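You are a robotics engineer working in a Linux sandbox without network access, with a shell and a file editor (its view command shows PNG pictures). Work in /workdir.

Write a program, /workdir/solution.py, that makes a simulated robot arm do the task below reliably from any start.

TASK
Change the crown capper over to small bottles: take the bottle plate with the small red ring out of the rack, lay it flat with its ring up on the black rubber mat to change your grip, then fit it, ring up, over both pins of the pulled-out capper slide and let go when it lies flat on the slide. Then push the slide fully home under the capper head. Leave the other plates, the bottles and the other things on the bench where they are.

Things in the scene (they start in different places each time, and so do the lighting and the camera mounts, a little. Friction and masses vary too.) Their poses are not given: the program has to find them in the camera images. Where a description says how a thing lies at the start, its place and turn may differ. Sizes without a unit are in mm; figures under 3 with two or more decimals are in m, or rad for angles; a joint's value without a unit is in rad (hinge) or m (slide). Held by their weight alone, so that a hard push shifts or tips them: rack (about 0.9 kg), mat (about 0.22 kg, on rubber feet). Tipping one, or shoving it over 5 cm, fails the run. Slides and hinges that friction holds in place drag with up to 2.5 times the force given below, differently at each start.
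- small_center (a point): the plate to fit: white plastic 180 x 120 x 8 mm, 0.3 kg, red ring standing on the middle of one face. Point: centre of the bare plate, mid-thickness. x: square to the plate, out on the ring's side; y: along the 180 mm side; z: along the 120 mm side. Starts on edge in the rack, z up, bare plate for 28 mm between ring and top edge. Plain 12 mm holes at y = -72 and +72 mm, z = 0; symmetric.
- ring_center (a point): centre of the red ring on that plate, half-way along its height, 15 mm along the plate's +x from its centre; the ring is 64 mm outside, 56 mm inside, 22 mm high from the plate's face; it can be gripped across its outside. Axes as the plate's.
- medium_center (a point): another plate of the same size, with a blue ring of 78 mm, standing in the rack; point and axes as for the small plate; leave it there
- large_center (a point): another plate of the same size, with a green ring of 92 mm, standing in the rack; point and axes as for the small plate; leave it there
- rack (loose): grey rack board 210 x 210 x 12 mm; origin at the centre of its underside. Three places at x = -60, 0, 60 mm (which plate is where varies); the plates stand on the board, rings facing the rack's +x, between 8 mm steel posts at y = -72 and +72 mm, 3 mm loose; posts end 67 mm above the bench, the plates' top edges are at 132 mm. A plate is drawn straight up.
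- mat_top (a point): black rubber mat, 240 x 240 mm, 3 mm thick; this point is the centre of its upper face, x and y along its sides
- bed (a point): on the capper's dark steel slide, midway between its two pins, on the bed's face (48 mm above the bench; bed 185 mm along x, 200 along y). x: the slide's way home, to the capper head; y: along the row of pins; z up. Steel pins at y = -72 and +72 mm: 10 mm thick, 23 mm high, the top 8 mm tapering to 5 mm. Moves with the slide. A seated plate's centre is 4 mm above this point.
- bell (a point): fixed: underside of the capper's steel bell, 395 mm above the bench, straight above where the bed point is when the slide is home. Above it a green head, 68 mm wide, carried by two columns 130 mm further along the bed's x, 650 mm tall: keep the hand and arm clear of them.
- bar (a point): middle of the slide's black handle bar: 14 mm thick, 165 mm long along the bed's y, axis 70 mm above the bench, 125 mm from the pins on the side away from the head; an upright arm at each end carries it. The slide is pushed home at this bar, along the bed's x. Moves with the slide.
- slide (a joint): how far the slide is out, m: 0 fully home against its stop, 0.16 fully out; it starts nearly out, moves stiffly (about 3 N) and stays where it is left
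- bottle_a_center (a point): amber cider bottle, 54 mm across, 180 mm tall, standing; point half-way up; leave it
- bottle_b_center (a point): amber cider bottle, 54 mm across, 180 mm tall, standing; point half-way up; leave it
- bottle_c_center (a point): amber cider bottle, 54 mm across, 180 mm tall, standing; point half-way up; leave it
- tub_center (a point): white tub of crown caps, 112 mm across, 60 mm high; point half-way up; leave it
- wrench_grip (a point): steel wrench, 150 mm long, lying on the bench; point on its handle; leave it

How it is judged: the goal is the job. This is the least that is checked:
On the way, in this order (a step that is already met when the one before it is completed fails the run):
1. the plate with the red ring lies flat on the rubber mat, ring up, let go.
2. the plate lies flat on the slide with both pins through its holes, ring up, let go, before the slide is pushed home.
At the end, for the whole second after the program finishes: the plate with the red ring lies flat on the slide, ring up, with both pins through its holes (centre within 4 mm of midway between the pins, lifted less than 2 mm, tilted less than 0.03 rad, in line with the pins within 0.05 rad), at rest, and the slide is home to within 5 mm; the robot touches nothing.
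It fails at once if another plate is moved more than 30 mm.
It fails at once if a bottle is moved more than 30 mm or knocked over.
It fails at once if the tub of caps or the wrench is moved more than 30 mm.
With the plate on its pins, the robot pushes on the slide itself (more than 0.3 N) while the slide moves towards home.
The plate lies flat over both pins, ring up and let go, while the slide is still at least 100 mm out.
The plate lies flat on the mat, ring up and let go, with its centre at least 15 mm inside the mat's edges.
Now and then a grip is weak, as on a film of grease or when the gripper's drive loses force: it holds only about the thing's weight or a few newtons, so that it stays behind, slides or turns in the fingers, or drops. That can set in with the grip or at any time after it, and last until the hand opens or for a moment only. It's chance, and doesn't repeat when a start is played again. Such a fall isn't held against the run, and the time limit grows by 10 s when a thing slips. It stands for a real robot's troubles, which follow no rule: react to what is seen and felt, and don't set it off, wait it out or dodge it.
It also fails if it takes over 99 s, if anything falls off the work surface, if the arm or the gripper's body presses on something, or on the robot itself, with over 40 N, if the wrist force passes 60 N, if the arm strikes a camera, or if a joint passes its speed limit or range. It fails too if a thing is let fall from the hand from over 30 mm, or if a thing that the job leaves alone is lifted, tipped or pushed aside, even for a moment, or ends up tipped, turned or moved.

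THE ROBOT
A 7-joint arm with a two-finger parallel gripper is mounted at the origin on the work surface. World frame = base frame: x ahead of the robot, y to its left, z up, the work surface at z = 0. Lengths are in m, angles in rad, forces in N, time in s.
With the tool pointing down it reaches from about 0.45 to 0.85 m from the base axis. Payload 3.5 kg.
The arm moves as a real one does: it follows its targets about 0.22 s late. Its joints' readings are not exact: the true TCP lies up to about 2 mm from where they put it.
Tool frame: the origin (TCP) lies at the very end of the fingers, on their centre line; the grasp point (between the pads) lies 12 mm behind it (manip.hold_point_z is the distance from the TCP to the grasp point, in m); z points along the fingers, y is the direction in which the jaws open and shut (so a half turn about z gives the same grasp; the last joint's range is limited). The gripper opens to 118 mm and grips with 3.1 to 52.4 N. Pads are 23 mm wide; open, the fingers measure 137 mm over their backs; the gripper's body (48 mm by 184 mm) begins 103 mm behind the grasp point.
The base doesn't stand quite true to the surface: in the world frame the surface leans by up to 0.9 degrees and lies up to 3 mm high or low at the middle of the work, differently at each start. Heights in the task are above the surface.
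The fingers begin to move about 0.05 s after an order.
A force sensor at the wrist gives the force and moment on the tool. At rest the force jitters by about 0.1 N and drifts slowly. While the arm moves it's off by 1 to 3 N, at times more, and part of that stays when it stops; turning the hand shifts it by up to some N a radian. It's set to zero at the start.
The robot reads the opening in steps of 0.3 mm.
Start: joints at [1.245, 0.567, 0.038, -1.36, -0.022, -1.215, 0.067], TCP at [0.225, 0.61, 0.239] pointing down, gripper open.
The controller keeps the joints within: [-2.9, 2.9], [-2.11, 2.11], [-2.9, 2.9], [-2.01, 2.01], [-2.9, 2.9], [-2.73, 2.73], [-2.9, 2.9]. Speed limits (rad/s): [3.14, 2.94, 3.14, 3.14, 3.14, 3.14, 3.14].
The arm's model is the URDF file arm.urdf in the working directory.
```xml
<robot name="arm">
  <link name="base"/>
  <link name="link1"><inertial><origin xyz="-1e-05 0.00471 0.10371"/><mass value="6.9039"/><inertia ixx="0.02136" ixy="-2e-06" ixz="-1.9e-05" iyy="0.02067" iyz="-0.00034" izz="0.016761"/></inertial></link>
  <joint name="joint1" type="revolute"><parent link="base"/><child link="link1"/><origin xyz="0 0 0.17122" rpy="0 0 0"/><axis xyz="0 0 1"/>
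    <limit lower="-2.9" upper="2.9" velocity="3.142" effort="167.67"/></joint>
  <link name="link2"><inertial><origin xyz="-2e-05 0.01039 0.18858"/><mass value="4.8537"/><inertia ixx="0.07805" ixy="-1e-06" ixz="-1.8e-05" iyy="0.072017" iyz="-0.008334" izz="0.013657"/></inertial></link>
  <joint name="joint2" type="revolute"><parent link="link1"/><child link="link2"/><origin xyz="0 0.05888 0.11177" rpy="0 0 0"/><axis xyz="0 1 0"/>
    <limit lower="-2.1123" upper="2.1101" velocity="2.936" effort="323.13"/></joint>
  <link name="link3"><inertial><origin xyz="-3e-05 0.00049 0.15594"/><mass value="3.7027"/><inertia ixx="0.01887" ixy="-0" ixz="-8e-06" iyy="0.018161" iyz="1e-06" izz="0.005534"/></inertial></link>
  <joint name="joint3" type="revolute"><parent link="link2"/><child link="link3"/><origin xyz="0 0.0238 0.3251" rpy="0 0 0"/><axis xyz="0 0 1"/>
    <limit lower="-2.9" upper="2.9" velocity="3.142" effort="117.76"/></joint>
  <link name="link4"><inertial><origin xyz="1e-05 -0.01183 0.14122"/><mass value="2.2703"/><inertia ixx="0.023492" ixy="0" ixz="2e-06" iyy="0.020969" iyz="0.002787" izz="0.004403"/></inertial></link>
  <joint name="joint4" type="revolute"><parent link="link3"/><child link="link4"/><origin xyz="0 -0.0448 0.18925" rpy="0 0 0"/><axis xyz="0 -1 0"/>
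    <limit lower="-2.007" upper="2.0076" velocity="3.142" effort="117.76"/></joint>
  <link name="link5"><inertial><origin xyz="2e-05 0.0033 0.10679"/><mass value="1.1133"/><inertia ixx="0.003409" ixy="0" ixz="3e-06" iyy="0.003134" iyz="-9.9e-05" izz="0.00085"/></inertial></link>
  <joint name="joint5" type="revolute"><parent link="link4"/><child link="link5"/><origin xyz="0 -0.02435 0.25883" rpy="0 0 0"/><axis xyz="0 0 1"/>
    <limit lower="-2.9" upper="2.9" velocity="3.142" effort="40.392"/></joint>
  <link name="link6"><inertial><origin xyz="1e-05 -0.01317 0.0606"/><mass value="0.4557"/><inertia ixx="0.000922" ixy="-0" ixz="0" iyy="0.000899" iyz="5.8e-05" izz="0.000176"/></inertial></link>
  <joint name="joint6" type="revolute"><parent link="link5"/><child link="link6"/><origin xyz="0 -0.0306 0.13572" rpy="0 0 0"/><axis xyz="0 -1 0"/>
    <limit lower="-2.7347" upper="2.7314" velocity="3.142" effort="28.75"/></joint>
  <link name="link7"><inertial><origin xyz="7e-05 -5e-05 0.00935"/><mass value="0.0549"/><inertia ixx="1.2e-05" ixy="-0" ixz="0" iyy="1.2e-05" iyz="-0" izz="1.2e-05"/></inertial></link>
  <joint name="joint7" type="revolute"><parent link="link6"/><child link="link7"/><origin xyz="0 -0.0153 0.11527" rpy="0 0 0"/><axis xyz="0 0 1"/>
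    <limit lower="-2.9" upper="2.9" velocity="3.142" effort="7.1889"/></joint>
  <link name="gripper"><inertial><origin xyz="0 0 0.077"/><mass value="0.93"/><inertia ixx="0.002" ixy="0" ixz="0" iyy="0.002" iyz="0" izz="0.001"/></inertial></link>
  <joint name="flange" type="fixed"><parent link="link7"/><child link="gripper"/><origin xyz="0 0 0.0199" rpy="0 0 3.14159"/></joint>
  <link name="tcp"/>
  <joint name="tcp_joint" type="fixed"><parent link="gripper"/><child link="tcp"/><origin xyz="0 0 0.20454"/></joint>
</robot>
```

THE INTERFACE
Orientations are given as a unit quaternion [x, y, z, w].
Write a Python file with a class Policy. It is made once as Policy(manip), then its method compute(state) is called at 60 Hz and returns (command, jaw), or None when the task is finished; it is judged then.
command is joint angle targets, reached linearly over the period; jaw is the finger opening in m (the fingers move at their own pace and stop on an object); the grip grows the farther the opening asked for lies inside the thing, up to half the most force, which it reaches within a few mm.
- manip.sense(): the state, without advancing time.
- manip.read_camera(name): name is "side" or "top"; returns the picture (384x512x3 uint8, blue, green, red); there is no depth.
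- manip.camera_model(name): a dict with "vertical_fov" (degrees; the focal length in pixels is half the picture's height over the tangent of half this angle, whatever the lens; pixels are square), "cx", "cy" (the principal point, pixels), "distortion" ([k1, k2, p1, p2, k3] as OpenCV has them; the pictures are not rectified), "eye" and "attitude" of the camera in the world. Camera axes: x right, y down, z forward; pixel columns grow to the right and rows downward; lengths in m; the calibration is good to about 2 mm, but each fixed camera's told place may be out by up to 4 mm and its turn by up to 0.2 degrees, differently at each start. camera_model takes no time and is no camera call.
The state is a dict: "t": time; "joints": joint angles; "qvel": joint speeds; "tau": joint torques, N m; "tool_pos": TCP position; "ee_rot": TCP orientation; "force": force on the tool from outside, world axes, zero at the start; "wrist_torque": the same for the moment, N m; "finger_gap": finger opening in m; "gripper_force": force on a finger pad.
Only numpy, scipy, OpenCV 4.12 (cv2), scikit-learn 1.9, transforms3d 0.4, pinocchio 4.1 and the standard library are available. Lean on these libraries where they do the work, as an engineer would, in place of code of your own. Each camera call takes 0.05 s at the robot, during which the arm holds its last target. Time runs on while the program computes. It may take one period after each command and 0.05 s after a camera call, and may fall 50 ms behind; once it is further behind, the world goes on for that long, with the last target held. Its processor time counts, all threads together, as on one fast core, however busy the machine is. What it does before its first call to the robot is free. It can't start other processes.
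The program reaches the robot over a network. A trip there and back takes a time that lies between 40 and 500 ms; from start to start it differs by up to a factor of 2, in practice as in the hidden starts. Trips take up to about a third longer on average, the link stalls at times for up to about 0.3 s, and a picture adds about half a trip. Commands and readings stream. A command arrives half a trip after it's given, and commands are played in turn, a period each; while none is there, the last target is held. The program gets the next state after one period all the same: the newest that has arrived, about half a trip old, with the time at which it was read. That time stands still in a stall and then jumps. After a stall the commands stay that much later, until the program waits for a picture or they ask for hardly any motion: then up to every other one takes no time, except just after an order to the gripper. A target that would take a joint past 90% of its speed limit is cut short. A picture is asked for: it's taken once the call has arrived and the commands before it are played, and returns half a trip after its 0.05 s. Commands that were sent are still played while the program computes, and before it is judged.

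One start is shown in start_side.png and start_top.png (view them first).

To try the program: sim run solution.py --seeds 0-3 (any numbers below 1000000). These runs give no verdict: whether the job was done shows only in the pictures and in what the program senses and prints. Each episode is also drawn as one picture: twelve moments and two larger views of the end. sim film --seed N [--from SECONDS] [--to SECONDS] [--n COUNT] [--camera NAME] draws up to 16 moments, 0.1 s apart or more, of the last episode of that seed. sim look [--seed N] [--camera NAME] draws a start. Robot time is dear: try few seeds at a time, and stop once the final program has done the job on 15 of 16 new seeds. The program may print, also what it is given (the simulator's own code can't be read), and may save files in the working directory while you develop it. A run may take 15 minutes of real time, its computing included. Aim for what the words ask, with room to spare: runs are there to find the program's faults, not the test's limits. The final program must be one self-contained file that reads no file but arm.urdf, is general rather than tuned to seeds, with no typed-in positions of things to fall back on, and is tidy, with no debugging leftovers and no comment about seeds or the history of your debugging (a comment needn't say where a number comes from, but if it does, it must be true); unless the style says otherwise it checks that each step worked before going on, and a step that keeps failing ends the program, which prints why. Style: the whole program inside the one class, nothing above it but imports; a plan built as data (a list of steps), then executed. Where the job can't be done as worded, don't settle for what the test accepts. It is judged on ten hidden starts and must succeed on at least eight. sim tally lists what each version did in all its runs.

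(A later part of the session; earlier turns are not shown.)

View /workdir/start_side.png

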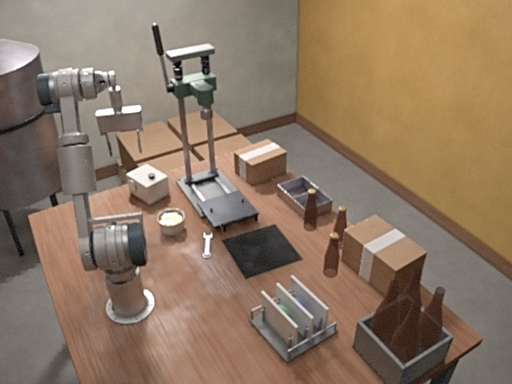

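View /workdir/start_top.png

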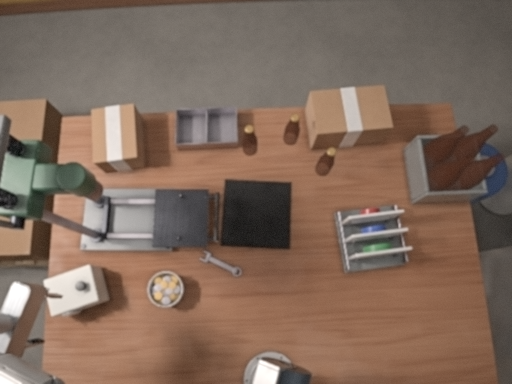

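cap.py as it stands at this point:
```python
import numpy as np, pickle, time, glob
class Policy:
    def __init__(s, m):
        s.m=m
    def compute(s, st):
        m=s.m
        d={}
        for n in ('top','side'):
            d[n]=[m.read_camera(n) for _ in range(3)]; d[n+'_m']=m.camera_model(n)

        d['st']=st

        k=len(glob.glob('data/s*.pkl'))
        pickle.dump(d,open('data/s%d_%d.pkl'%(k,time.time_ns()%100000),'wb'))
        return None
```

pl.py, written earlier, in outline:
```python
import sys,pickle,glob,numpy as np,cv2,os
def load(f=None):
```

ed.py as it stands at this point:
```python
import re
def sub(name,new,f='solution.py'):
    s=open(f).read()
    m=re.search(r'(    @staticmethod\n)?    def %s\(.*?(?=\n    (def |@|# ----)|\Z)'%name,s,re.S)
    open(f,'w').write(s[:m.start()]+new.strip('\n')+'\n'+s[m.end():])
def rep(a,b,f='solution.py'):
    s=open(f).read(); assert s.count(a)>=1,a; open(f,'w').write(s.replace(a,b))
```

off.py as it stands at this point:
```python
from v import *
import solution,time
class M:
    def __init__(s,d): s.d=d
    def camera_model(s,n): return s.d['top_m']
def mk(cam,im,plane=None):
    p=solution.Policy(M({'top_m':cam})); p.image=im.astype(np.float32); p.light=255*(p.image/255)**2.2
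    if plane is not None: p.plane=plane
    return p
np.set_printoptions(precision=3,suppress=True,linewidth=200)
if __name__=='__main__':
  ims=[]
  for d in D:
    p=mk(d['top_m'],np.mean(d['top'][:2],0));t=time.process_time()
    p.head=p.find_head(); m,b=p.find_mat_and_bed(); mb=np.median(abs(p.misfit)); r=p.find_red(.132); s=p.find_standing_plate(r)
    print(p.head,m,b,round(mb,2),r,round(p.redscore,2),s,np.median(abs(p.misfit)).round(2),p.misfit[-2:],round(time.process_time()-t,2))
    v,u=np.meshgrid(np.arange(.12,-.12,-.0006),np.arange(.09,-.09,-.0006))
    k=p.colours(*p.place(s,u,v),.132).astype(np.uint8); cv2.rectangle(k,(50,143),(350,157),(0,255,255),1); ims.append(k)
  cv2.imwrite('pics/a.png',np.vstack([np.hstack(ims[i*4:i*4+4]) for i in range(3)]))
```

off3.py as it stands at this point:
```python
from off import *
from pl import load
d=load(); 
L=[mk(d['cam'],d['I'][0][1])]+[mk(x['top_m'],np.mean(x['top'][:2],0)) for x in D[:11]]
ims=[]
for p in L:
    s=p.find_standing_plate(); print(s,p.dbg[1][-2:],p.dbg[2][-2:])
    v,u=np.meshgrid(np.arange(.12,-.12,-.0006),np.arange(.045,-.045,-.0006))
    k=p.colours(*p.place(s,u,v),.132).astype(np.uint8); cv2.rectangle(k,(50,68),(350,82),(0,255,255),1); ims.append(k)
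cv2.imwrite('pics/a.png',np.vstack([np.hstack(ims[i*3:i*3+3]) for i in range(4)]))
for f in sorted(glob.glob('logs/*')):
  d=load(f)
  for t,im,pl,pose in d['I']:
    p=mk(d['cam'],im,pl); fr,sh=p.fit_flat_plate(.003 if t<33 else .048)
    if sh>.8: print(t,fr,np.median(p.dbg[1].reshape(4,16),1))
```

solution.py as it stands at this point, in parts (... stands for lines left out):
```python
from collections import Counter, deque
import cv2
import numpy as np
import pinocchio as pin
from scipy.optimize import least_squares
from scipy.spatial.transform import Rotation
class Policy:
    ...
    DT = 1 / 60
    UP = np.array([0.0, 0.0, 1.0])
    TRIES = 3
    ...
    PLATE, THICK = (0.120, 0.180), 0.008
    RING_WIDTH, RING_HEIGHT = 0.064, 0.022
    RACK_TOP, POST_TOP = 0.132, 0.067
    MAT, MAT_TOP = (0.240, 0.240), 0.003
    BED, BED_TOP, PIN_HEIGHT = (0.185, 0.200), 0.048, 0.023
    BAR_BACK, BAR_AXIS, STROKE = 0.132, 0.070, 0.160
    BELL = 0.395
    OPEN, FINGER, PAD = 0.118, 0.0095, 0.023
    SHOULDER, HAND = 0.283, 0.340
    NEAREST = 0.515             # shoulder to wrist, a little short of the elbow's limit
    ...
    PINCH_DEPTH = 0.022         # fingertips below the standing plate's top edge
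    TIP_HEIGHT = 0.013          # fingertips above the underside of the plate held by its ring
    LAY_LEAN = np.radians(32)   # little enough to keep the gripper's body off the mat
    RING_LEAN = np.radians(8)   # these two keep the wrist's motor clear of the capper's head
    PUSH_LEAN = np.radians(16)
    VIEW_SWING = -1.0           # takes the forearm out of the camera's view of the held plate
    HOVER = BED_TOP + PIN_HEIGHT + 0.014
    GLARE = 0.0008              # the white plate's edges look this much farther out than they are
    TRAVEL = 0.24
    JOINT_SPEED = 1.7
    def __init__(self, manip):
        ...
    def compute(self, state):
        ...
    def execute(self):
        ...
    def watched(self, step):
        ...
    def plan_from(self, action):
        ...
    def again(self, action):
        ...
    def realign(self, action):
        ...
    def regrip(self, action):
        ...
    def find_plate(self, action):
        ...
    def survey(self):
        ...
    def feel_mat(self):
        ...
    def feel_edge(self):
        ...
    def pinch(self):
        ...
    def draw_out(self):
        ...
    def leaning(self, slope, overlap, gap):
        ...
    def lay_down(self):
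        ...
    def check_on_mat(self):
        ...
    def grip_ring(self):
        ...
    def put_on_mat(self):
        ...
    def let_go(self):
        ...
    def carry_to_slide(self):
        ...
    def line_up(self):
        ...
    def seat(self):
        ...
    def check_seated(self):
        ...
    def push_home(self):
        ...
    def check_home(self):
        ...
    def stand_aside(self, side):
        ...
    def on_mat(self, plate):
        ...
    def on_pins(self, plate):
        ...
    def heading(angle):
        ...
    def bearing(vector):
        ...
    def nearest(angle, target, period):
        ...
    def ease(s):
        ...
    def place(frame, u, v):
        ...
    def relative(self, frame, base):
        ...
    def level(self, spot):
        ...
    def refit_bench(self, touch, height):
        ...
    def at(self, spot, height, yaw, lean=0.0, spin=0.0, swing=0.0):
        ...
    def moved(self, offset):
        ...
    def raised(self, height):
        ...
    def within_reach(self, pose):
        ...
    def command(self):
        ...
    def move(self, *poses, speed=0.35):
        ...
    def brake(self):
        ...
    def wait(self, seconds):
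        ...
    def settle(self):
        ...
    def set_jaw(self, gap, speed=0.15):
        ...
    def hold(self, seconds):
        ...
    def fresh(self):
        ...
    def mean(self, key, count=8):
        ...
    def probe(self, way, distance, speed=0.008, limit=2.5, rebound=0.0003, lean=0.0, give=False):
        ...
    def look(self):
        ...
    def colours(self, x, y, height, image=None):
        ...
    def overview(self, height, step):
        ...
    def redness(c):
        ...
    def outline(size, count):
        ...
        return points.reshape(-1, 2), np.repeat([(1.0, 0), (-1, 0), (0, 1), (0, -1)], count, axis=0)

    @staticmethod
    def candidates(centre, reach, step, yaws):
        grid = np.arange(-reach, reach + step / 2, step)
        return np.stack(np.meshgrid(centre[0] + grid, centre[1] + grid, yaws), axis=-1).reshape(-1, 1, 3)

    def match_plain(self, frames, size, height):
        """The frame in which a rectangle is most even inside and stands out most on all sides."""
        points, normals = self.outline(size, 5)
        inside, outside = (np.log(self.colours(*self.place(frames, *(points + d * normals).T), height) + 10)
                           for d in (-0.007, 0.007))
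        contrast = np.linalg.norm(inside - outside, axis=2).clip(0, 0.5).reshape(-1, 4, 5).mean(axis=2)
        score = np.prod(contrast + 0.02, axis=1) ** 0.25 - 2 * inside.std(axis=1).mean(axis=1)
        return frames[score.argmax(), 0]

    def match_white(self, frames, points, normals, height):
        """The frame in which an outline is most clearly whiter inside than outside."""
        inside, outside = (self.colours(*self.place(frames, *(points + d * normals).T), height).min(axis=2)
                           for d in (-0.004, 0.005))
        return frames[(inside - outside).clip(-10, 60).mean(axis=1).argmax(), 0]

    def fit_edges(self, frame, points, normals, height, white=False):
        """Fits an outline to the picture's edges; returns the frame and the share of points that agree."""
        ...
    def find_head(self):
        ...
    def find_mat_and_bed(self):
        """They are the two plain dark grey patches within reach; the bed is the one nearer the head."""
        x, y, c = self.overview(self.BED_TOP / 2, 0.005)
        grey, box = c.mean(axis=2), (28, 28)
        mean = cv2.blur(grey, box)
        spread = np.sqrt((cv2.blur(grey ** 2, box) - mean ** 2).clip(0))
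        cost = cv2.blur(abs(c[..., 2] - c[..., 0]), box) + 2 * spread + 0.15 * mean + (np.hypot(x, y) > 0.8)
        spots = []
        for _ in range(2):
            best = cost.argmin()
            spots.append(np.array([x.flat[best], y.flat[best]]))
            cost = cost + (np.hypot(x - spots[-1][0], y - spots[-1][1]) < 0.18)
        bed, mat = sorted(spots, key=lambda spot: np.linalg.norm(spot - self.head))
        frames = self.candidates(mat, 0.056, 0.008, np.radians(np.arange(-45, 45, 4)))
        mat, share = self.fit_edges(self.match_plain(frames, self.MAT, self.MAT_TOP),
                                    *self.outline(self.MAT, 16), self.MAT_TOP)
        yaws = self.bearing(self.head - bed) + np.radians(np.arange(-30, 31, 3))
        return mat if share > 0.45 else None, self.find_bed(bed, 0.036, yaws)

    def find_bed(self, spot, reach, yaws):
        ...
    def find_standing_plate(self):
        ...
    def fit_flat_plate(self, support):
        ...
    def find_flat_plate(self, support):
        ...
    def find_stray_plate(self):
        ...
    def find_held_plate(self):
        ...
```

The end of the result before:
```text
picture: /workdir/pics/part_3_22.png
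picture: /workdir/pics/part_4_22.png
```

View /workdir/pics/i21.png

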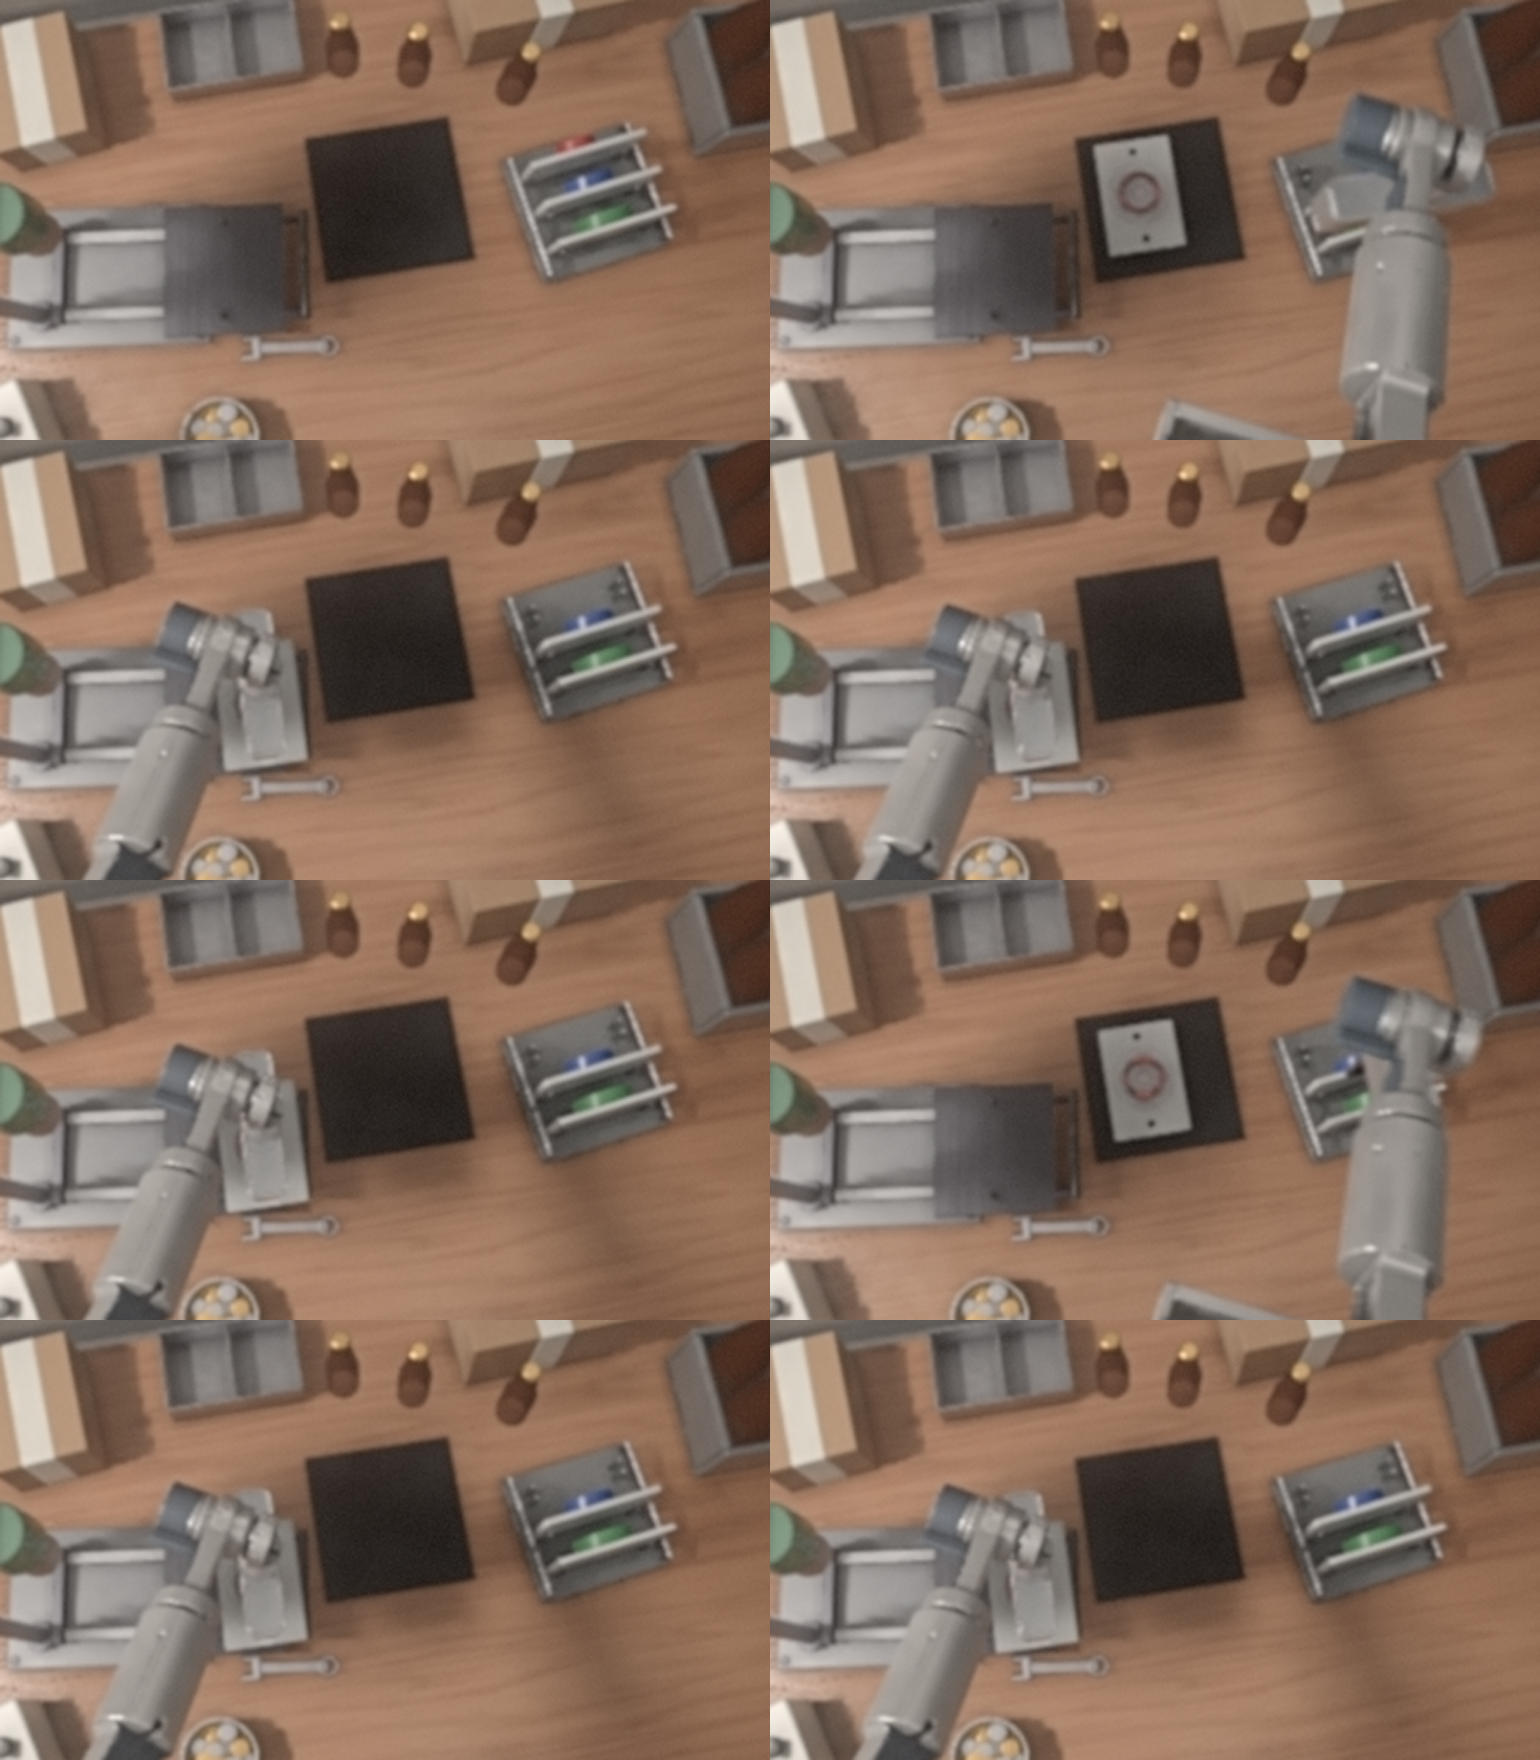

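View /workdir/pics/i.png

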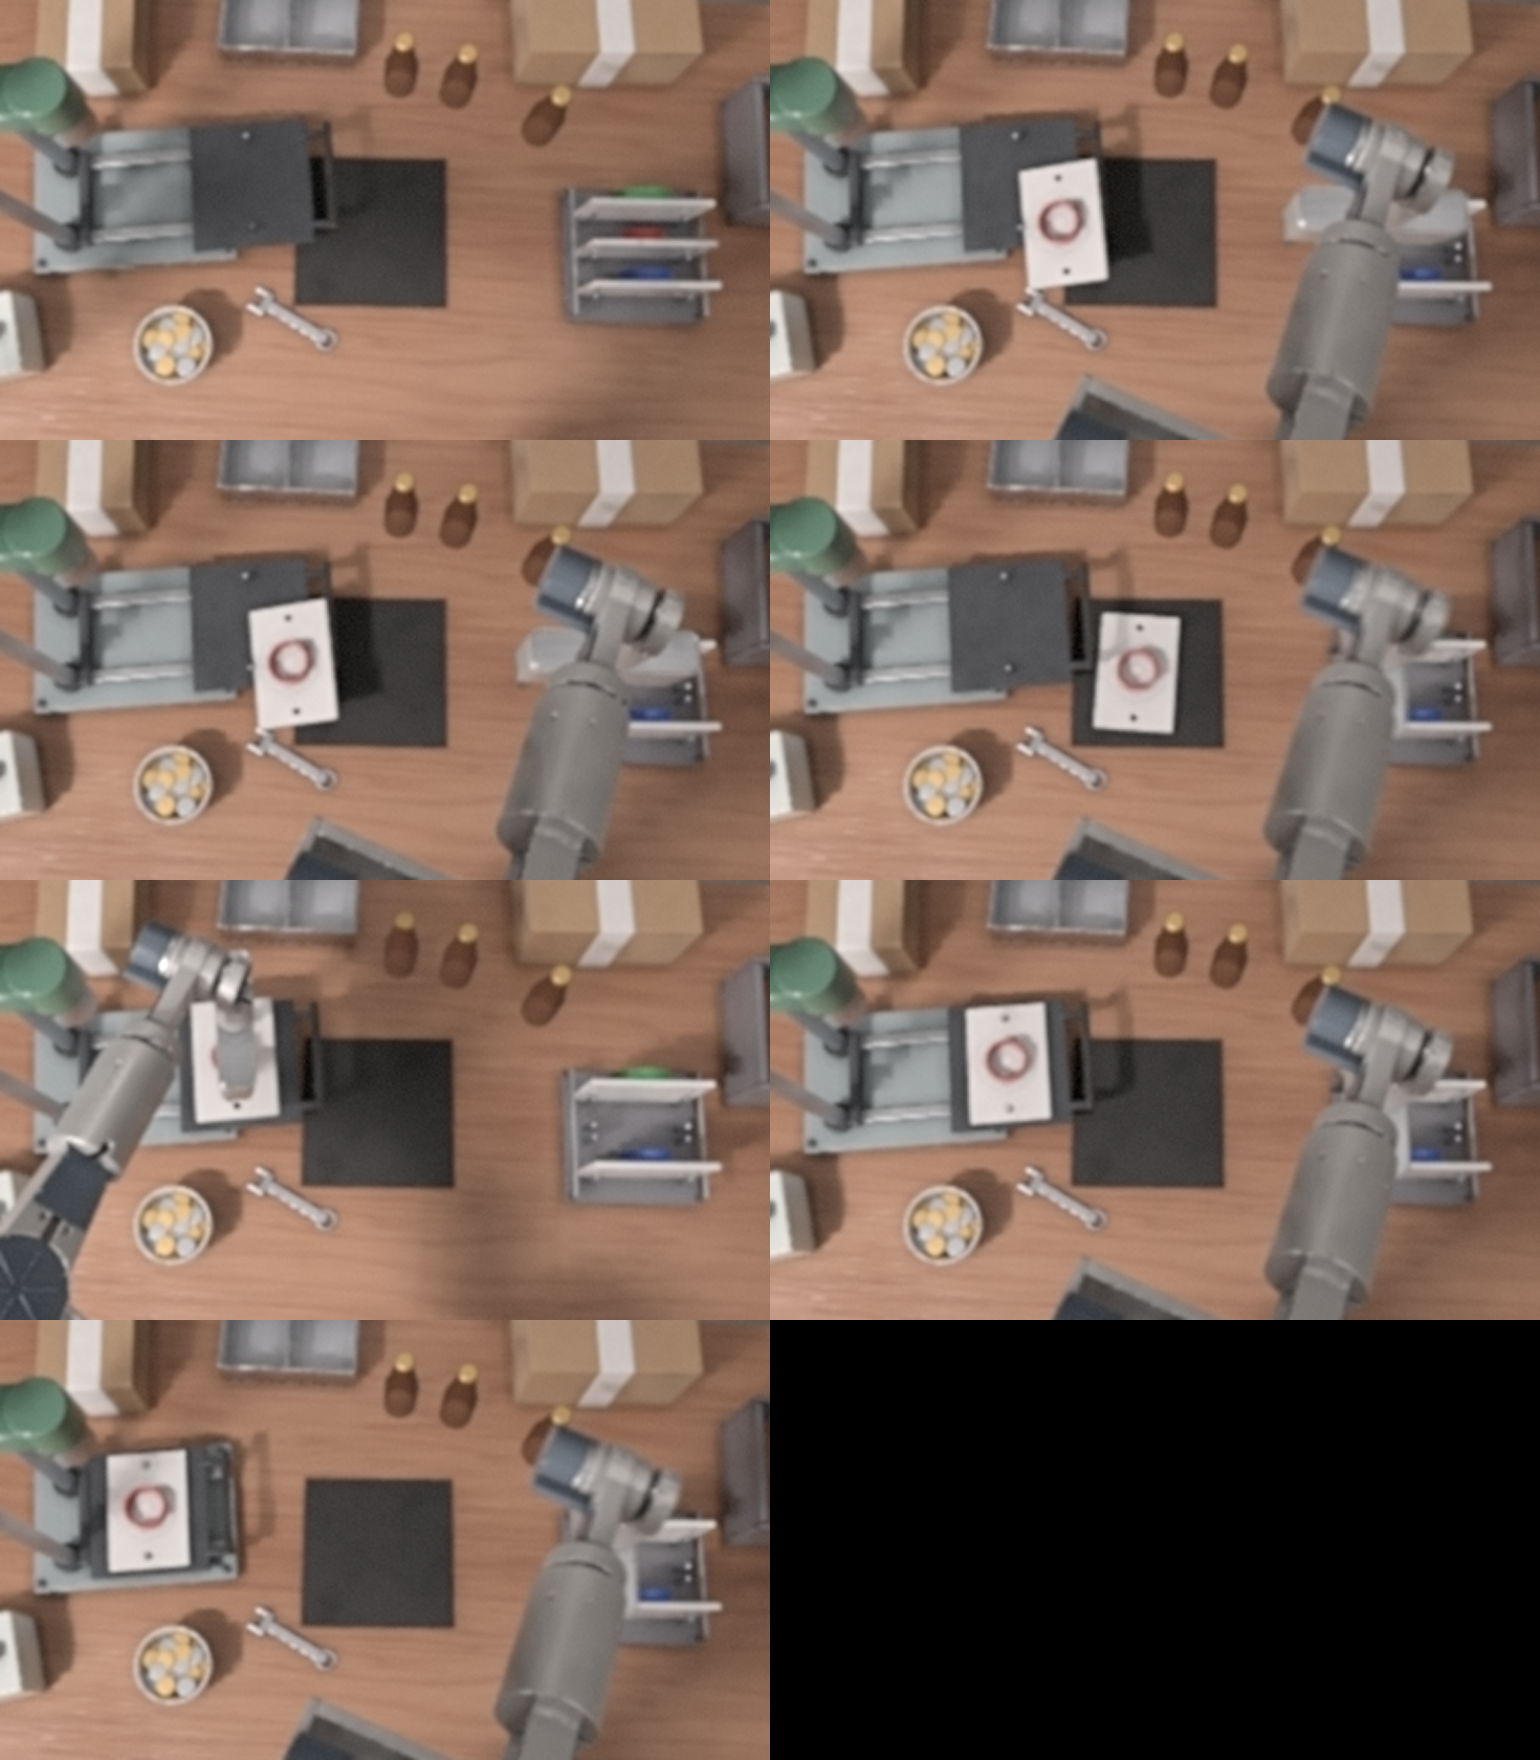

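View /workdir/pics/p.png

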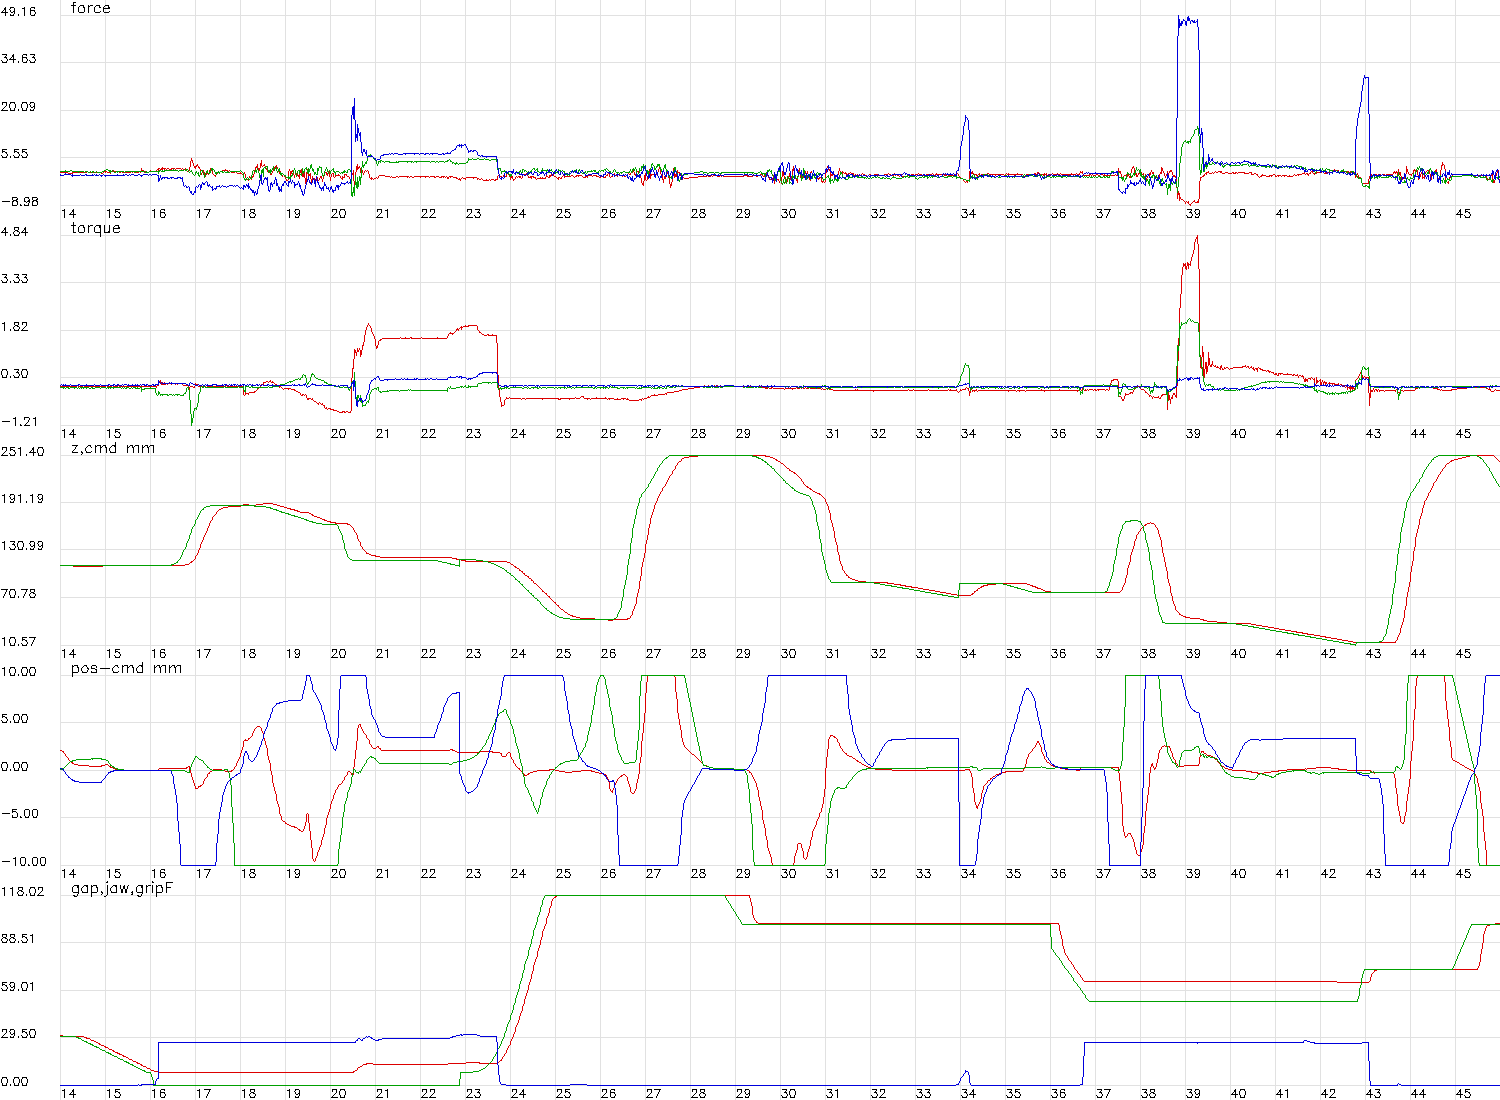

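```bash
cd /workdir; cat > cap.py <<'E'
import numpy as np, pickle, time
class Policy:
    def __init__(s, m): s.m=m
    def compute(s, st):
        m=s.m
        pickle.dump({'top':[m.read_camera('top') for _ in range(2)],'top_m':m.camera_model('top')},open('data/s99_%d.pkl'%time.time_ns(),'wb'))
E
sim run cap.py --seeds 100-139 | grep -c ran
python3 - <<'E'
from pl import *
for f in ('logs/219149010.pkl','logs/219182211.pkl','logs/218860105.pkl','logs/219141807.pkl','logs/219138137.pkl'):
    d=load(f); im=d['I'][0][1].astype(np.float32)
    pickle.dump({'top':[im,im],'top_m':d['cam']},open('data/s50_%s'%f[5:],'wb'))
from ed import *
sub('match_plain','''
    def match_plain(self, frames, size, height):
        """The frame in which a rectangle is most evenly grey inside and stands out most on all sides."""
        points, normals = self.outline(size, 5)
        inside, outside = (np.log(self.colours(*self.place(frames, *(points + d * normals).T), height) + 10)
                           for d in (-0.007, 0.006))
        contrast = np.linalg.norm(inside - outside, axis=2).clip(0, 0.5).reshape(-1, 4, 5).mean(axis=2)
        tint = (inside[..., 2] - inside[..., 0]).std(axis=1)
        score = np.prod(contrast + 0.02, axis=1) ** 0.25 - 0.5 * inside.std(axis=1).mean(axis=1) - 2 * tint
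        self.dbgs = (frames, score)
        return frames[score.argmax(), 0]
''')
rep("self.find_bed(bed, 0.036, yaws)","self.find_bed(bed, 0.066, yaws)")
rep("self.candidates(mat, 0.056, 0.008","self.candidates(mat, 0.064, 0.008")
E
cat > off4.py <<'E'
from off import *
import io,contextlib
ims=[];R=[]
for i,d in enumerate(D):
    p=mk(d['top_m'],np.mean(d['top'][:2],0));t=time.process_time()
    p.head=p.find_head(); m,b=p.find_mat_and_bed(); db=p.dbg; fr,sc=p.dbgs; o=sc[np.linalg.norm(fr[:,0,:2]-fr[sc.argmax(),0,:2],axis=1)>.015].max()
    with contextlib.redirect_stdout(io.StringIO()) as f: s=p.find_standing_plate()
    print(i,m,b,round(db[0],2),round(sc.max(),2),round(o,2),s,f.getvalue()[13:-1][:60],round(time.process_time()-t,2))
    im=cv2.resize(p.image.astype(np.uint8),None,fx=1,fy=1)
    for fr,size,z in ((m,p.MAT,.003),(b,p.BED,.048),(s,(.008,.18),.132)):
        if fr is None: continue
        c=np.array([(1,1),(1,-1),(-1,-1),(-1,1)])*size/2
        cv2.polylines(im,[(proj(p.camera,np.c_[np.array(p.place(fr,*c.T)).T,[z]*4])*16).astype(np.int32)],1,(0,255,255),1,cv2.LINE_AA,4)
    ims.append(im[130:280,120:440]); R.append(np.r_[m,b,s] if not any(x is None for x in (m,b,s)) else np.full(9,np.nan))
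while len(ims)%5: ims.append(ims[0]*0)
cv2.imwrite('pics/a.png',np.vstack([np.hstack(ims[i:i+5]) for i in range(0,len(ims),5)]))
R=np.array(R);np.save('R',R);print(np.nanmin(R,0),np.nanmax(R,0))
E
python3 off4.py
```

View /workdir/pics/a.png

```text
40
0 [ 0.491 -0.008 -0.025] [0.495 0.28  1.426] 0.91 0.32 -0.08 [ 0.529 -0.333  0.001] [0.02  0.004] 1.0 0.4509108 0.22
1 [0.546 0.077 0.045] [0.565 0.328 1.708] 0.85 0.25 0.02 [ 0.41  -0.312 -0.029] [0.019 0.004] 1.0 0.4994586 0.2
2 [ 0.604 -0.02   0.067] [0.557 0.272 1.507] 0.8 0.24 0.01 [ 0.546 -0.332 -0.15 ] [ 0.021 -0.   ] 0.9285714285714286 0.3112293 0.2
3 [ 0.482 -0.055  0.015] [0.544 0.259 1.615] 0.88 0.29 -0.03 [ 0.541 -0.328  0.087] [0.021 0.001] 1.0 0.40200087 0.19
4 [ 0.523 -0.03   0.084] [0.527 0.286 1.463] 0.8 0.28 -0.06 [ 0.538 -0.357 -0.06 ] [0.021 0.004] 1.0 0.38635907 0.19
5 [ 0.522 -0.043 -0.006] [0.547 0.281 1.444] 0.8 0.31 -0.04 [ 0.506 -0.322  0.156] [0.021 0.003] 1.0 0.4903637 0.19
6 [0.481 0.033 0.011] [0.523 0.26  1.532] 0.88 0.28 -0.03 [ 0.495 -0.319  0.111] [0.019 0.007] 1.0 0.40800357 0.18
7 [ 0.592 -0.063  0.005] [0.517 0.293 1.492] 0.89 0.28 0.01 [ 0.479 -0.397  0.173] [0.019 0.001] 1.0 0.5341551 0.2
8 [ 0.538 -0.067 -0.065] [0.555 0.255 1.664] 0.86 0.26 -0.06 [ 0.514 -0.355 -0.171] [0.021 0.001] 1.0 0.34519166 0.18
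9 [0.531 0.047 0.081] [0.55  0.319 1.66 ] 0.7 0.19 -0.01 [ 0.51  -0.33  -0.079] [ 0.022 -0.003] 1.0 0.41966727 0.19
10 [ 0.554  0.012 -0.04 ] [0.544 0.27  1.472] 0.8 0.25 -0.04 [ 0.61  -0.32   0.137] [0.02  0.005] 1.0 0.38880837 0.19
11 [ 0.485 -0.07  -0.051] [0.486 0.266 1.449] 0.71 0.25 -0.0 [ 0.472 -0.355  0.198] [0.021 0.008] 1.0 0.4663998 0.2
12 [0.515 0.036 0.034] [0.571 0.228 1.713] 0.91 0.27 0.01 [ 0.497 -0.373  0.037] [0.021 0.006] 1.0 0.47721186 0.2
13 [ 0.576 -0.018 -0.006] [0.5   0.254 1.442] 0.68 0.09 -0.09 [ 0.578 -0.316  0.134] [0.019 0.003] 1.0 0.39107522 0.2
14 [ 0.567 -0.031 -0.099] [0.529 0.255 1.443] 0.97 0.19 -0.06 [ 0.576 -0.329  0.114] [0.02  0.005] 1.0 0.36136428 0.2
15 [ 0.547 -0.054  0.024] [0.526 0.328 1.59 ] 0.74 0.17 0.0 [ 0.392 -0.398  0.019] [0.018 0.006] 1.0 0.43732965 0.21
16 [ 0.562 -0.035  0.043] [0.515 0.317 1.581] 0.94 0.15 -0.09 [ 0.519 -0.313  0.152] [0.019 0.   ] 1.0 0.48078078 0.21
17 [0.553 0.003 0.064] [0.552 0.275 1.484] 0.91 0.14 0.0 [ 0.409 -0.364  0.219] [0.018 0.008] 1.0 0.5095215 0.21
18 [ 0.505 -0.022 -0.087] [0.556 0.229 1.547] 0.83 0.28 -0.02 [ 0.551 -0.327  0.047] [0.019 0.004] 1.0 0.38797152 0.21
19 [0.521 0.04  0.067] [0.534 0.263 1.599] 0.83 0.22 0.02 [ 0.526 -0.322  0.139] [0.02  0.003] 1.0 0.46880624 0.21
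20 [0.597 0.058 0.002] [0.568 0.278 1.695] 0.8 0.17 -0.02 [ 0.602 -0.341  0.205] [0.02  0.005] 1.0 0.40164027 0.2
21 [ 0.564 -0.061 -0.049] [0.543 0.31  1.493] 0.8 0.25 0.01 [ 0.467 -0.314 -0.065] [0.022 0.003] 1.0 0.48991197 0.21
22 [ 0.573  0.017 -0.097] [0.497 0.267 1.473] 0.98 0.29 0.01 [ 0.576 -0.334  0.115] [0.019 0.005] 1.0 0.47956795 0.19
23 [ 0.563 -0.049  0.055] [0.594 0.222 1.703] 0.97 0.31 -0.06 [ 0.441 -0.402  0.154] [0.018 0.005] 1.0 0.4952873 0.18
24 [0.517 0.006 0.01 ] [0.551 0.277 1.481] 0.85 0.21 0.01 [ 0.509 -0.33   0.031] [0.02  0.001] 1.0 0.40149406 0.19
25 [ 0.55  -0.01   0.044] [0.575 0.218 1.7  ] 0.92 0.25 0.04 [ 0.401 -0.349 -0.206] [0.022 0.006] 1.0 0.4964947 0.19
26 [ 0.513 -0.01   0.049] [0.539 0.24  1.546] 0.67 0.1 -0.04 [ 0.439 -0.339  0.015] [0.019 0.002] 1.0 0.5205803 0.19
27 [0.599 0.01  0.004] [0.574 0.268 1.718] 0.89 0.3 -0.01 [ 0.462 -0.374  0.019] [0.02  0.004] 1.0 0.4937787 0.24
28 [ 0.507 -0.012  0.047] [0.506 0.273 1.526] 0.91 0.29 0.03 [ 0.551 -0.349  0.209] [0.02  0.006] 1.0 0.48250428 0.22
29 [ 0.495  0.01  -0.094] [0.524 0.265 1.433] 0.83 0.3 -0.08 [ 0.498 -0.365 -0.058] [0.021 0.005] 1.0 0.44626066 0.21
30 [0.469 0.058 0.08 ] [0.495 0.315 1.442] 0.86 0.27 -0.04 [ 0.407 -0.323  0.095] [0.017 0.003] 1.0 0.5041081 0.2
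31 [0.588 0.002 0.082] [0.58  0.223 1.623] 0.82 0.3 0.01 [ 0.471 -0.364 -0.165] [0.02  0.004] 1.0 0.4581812 0.19
32 [ 0.519  0.012 -0.073] [0.536 0.278 1.548] 0.92 0.31 -0.01 [ 0.405 -0.376  0.152] [0.017 0.002] 1.0 0.49974337 0.21
33 [ 0.493  0.016 -0.028] [0.54  0.27  1.475] 0.62 0.28 -0.02 [ 0.584 -0.339  0.072] [ 0.021 -0.001] 1.0 0.38873476 0.21
34 [ 0.505 -0.033 -0.06 ] [0.535 0.258 1.567] 0.82 0.14 -0.08 [ 0.488 -0.355  0.069] [0.019 0.004] 1.0 0.490149 0.22
35 [ 0.509 -0.043  0.025] [0.573 0.272 1.615] 0.77 0.15 -0.05 [ 0.574 -0.362  0.327] [0.021 0.006] 1.0 0.520297 0.37
36 [ 0.53   0.028 -0.098] [0.569 0.297 1.67 ] 0.73 0.1 -0.05 [ 0.384 -0.402 -0.237] [0.019 0.005] 1.0 0.41131166 0.29
37 [0.524 0.024 0.026] [0.555 0.294 1.596] 0.77 0.33 -0.02 [ 0.556 -0.36  -0.178] [0.022 0.   ] 1.0 0.28243357 0.25
38 [ 0.497 -0.055 -0.072] [0.584 0.245 1.647] 0.91 0.15 -0.03 [ 0.611 -0.339  0.117] [0.02  0.001] 1.0 0.39418292 0.22
39 [0.555 0.032 0.059] [0.501 0.256 1.476] 0.79 0.11 0.03 [ 0.614 -0.326 -0.087] [0.022 0.005] 1.0 0.25463378 0.22
40 [ 0.588 -0.01   0.102] [0.574 0.273 1.727] 0.91 0.28 0.04 [ 0.469 -0.401  0.196] [0.019 0.008] 1.0 0.5689289 0.2
41 [ 0.516 -0.042  0.058] [0.555 0.244 1.621] 0.85 0.19 0.02 [ 0.46  -0.353 -0.239] [0.023 0.003] 1.0 0.42703366 0.2
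42 [ 0.56   0.021 -0.024] [0.568 0.28  1.665] 0.71 0.22 -0.05 [ 0.494 -0.306  0.022] [ 0.02 -0.  ] 1.0 0.4442761 0.19
43 [ 0.518 -0.007 -0.021] [0.564 0.212 1.697] 0.71 0.31 -0.02 [ 0.389 -0.319  0.05 ] [0.018 0.001] 1.0 0.540182 0.19
44 [0.522 0.029 0.044] [0.535 0.29  1.468] 0.83 0.27 0.0 [ 0.459 -0.334  0.087] [0.019 0.004] 1.0 0.49410793 0.19
45 [0.572 0.021 0.006] [0.539 0.272 1.453] 0.91 0.12 -0.04 [ 0.611 -0.293  0.143] [0.02  0.003] 1.0 0.38289654 0.23
46 [ 0.537 -0.02   0.026] [0.553 0.274 1.617] 0.68 0.24 -0.04 [ 0.466 -0.328 -0.162] [0.021 0.004] 1.0 0.42465162 0.25
47 [ 0.462  0.058 -0.101] [0.588 0.248 1.714] 0.88 0.21 0.08 [ 0.517 -0.326 -0.039] [0.019 0.006] 1.0 0.30967578 0.25
48 [0.6   0.013 0.05 ] [0.512 0.314 1.538] 0.83 0.25 0.01 [ 0.575 -0.358 -0.056] [0.02  0.004] 1.0 0.35368472 0.25
49 [ 0.599 -0.032  0.015] [0.51  0.325 1.512] 0.74 0.17 -0.1 [ 0.486 -0.344  0.278] [0.018 0.001] 1.0 0.4537978 0.22
50 [ 0.494 -0.036  0.048] [0.55  0.325 1.589] 0.83 0.28 -0.01 [ 0.611 -0.309  0.198] [0.02  0.004] 1.0 0.42138442 0.2
51 [ 0.479  0.028 -0.101] [0.545 0.284 1.574] 0.83 0.19 0.04 [ 0.52  -0.337  0.053] [0.02  0.005] 1.0 0.35028052 0.2
52 [0.525 0.01  0.016] [0.562 0.288 1.568] 0.91 0.16 -0.07 [ 0.564 -0.382 -0.212] [0.023 0.002] 1.0 0.33942053 0.2
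53 [ 0.504 -0.015 -0.02 ] [0.551 0.251 1.536] 0.89 0.32 -0.04 [ 0.398 -0.328 -0.103] [0.018 0.005] 1.0 0.4294159 0.21
54 [ 0.499 -0.003 -0.017] [0.494 0.255 1.433] 0.79 0.22 -0.04 [ 0.585 -0.399  0.082] [0.019 0.003] 1.0 0.30257738 0.22
55 [ 0.577 -0.026  0.076] [0.547 0.24  1.643] 0.74 0.23 -0.07 [ 0.4   -0.326 -0.159] [0.02  0.003] 1.0 0.439479 0.22
56 [ 0.503  0.031 -0.043] [0.506 0.234 1.52 ] 0.83 0.21 0.04 [ 0.495 -0.379  0.04 ] [0.02  0.006] 1.0 0.47737634 0.22
[ 0.462 -0.07  -0.101  0.486  0.212  1.426  0.384 -0.402 -0.239] [ 0.604  0.077  0.102  0.594  0.328  1.727  0.614 -0.293  0.327]
```

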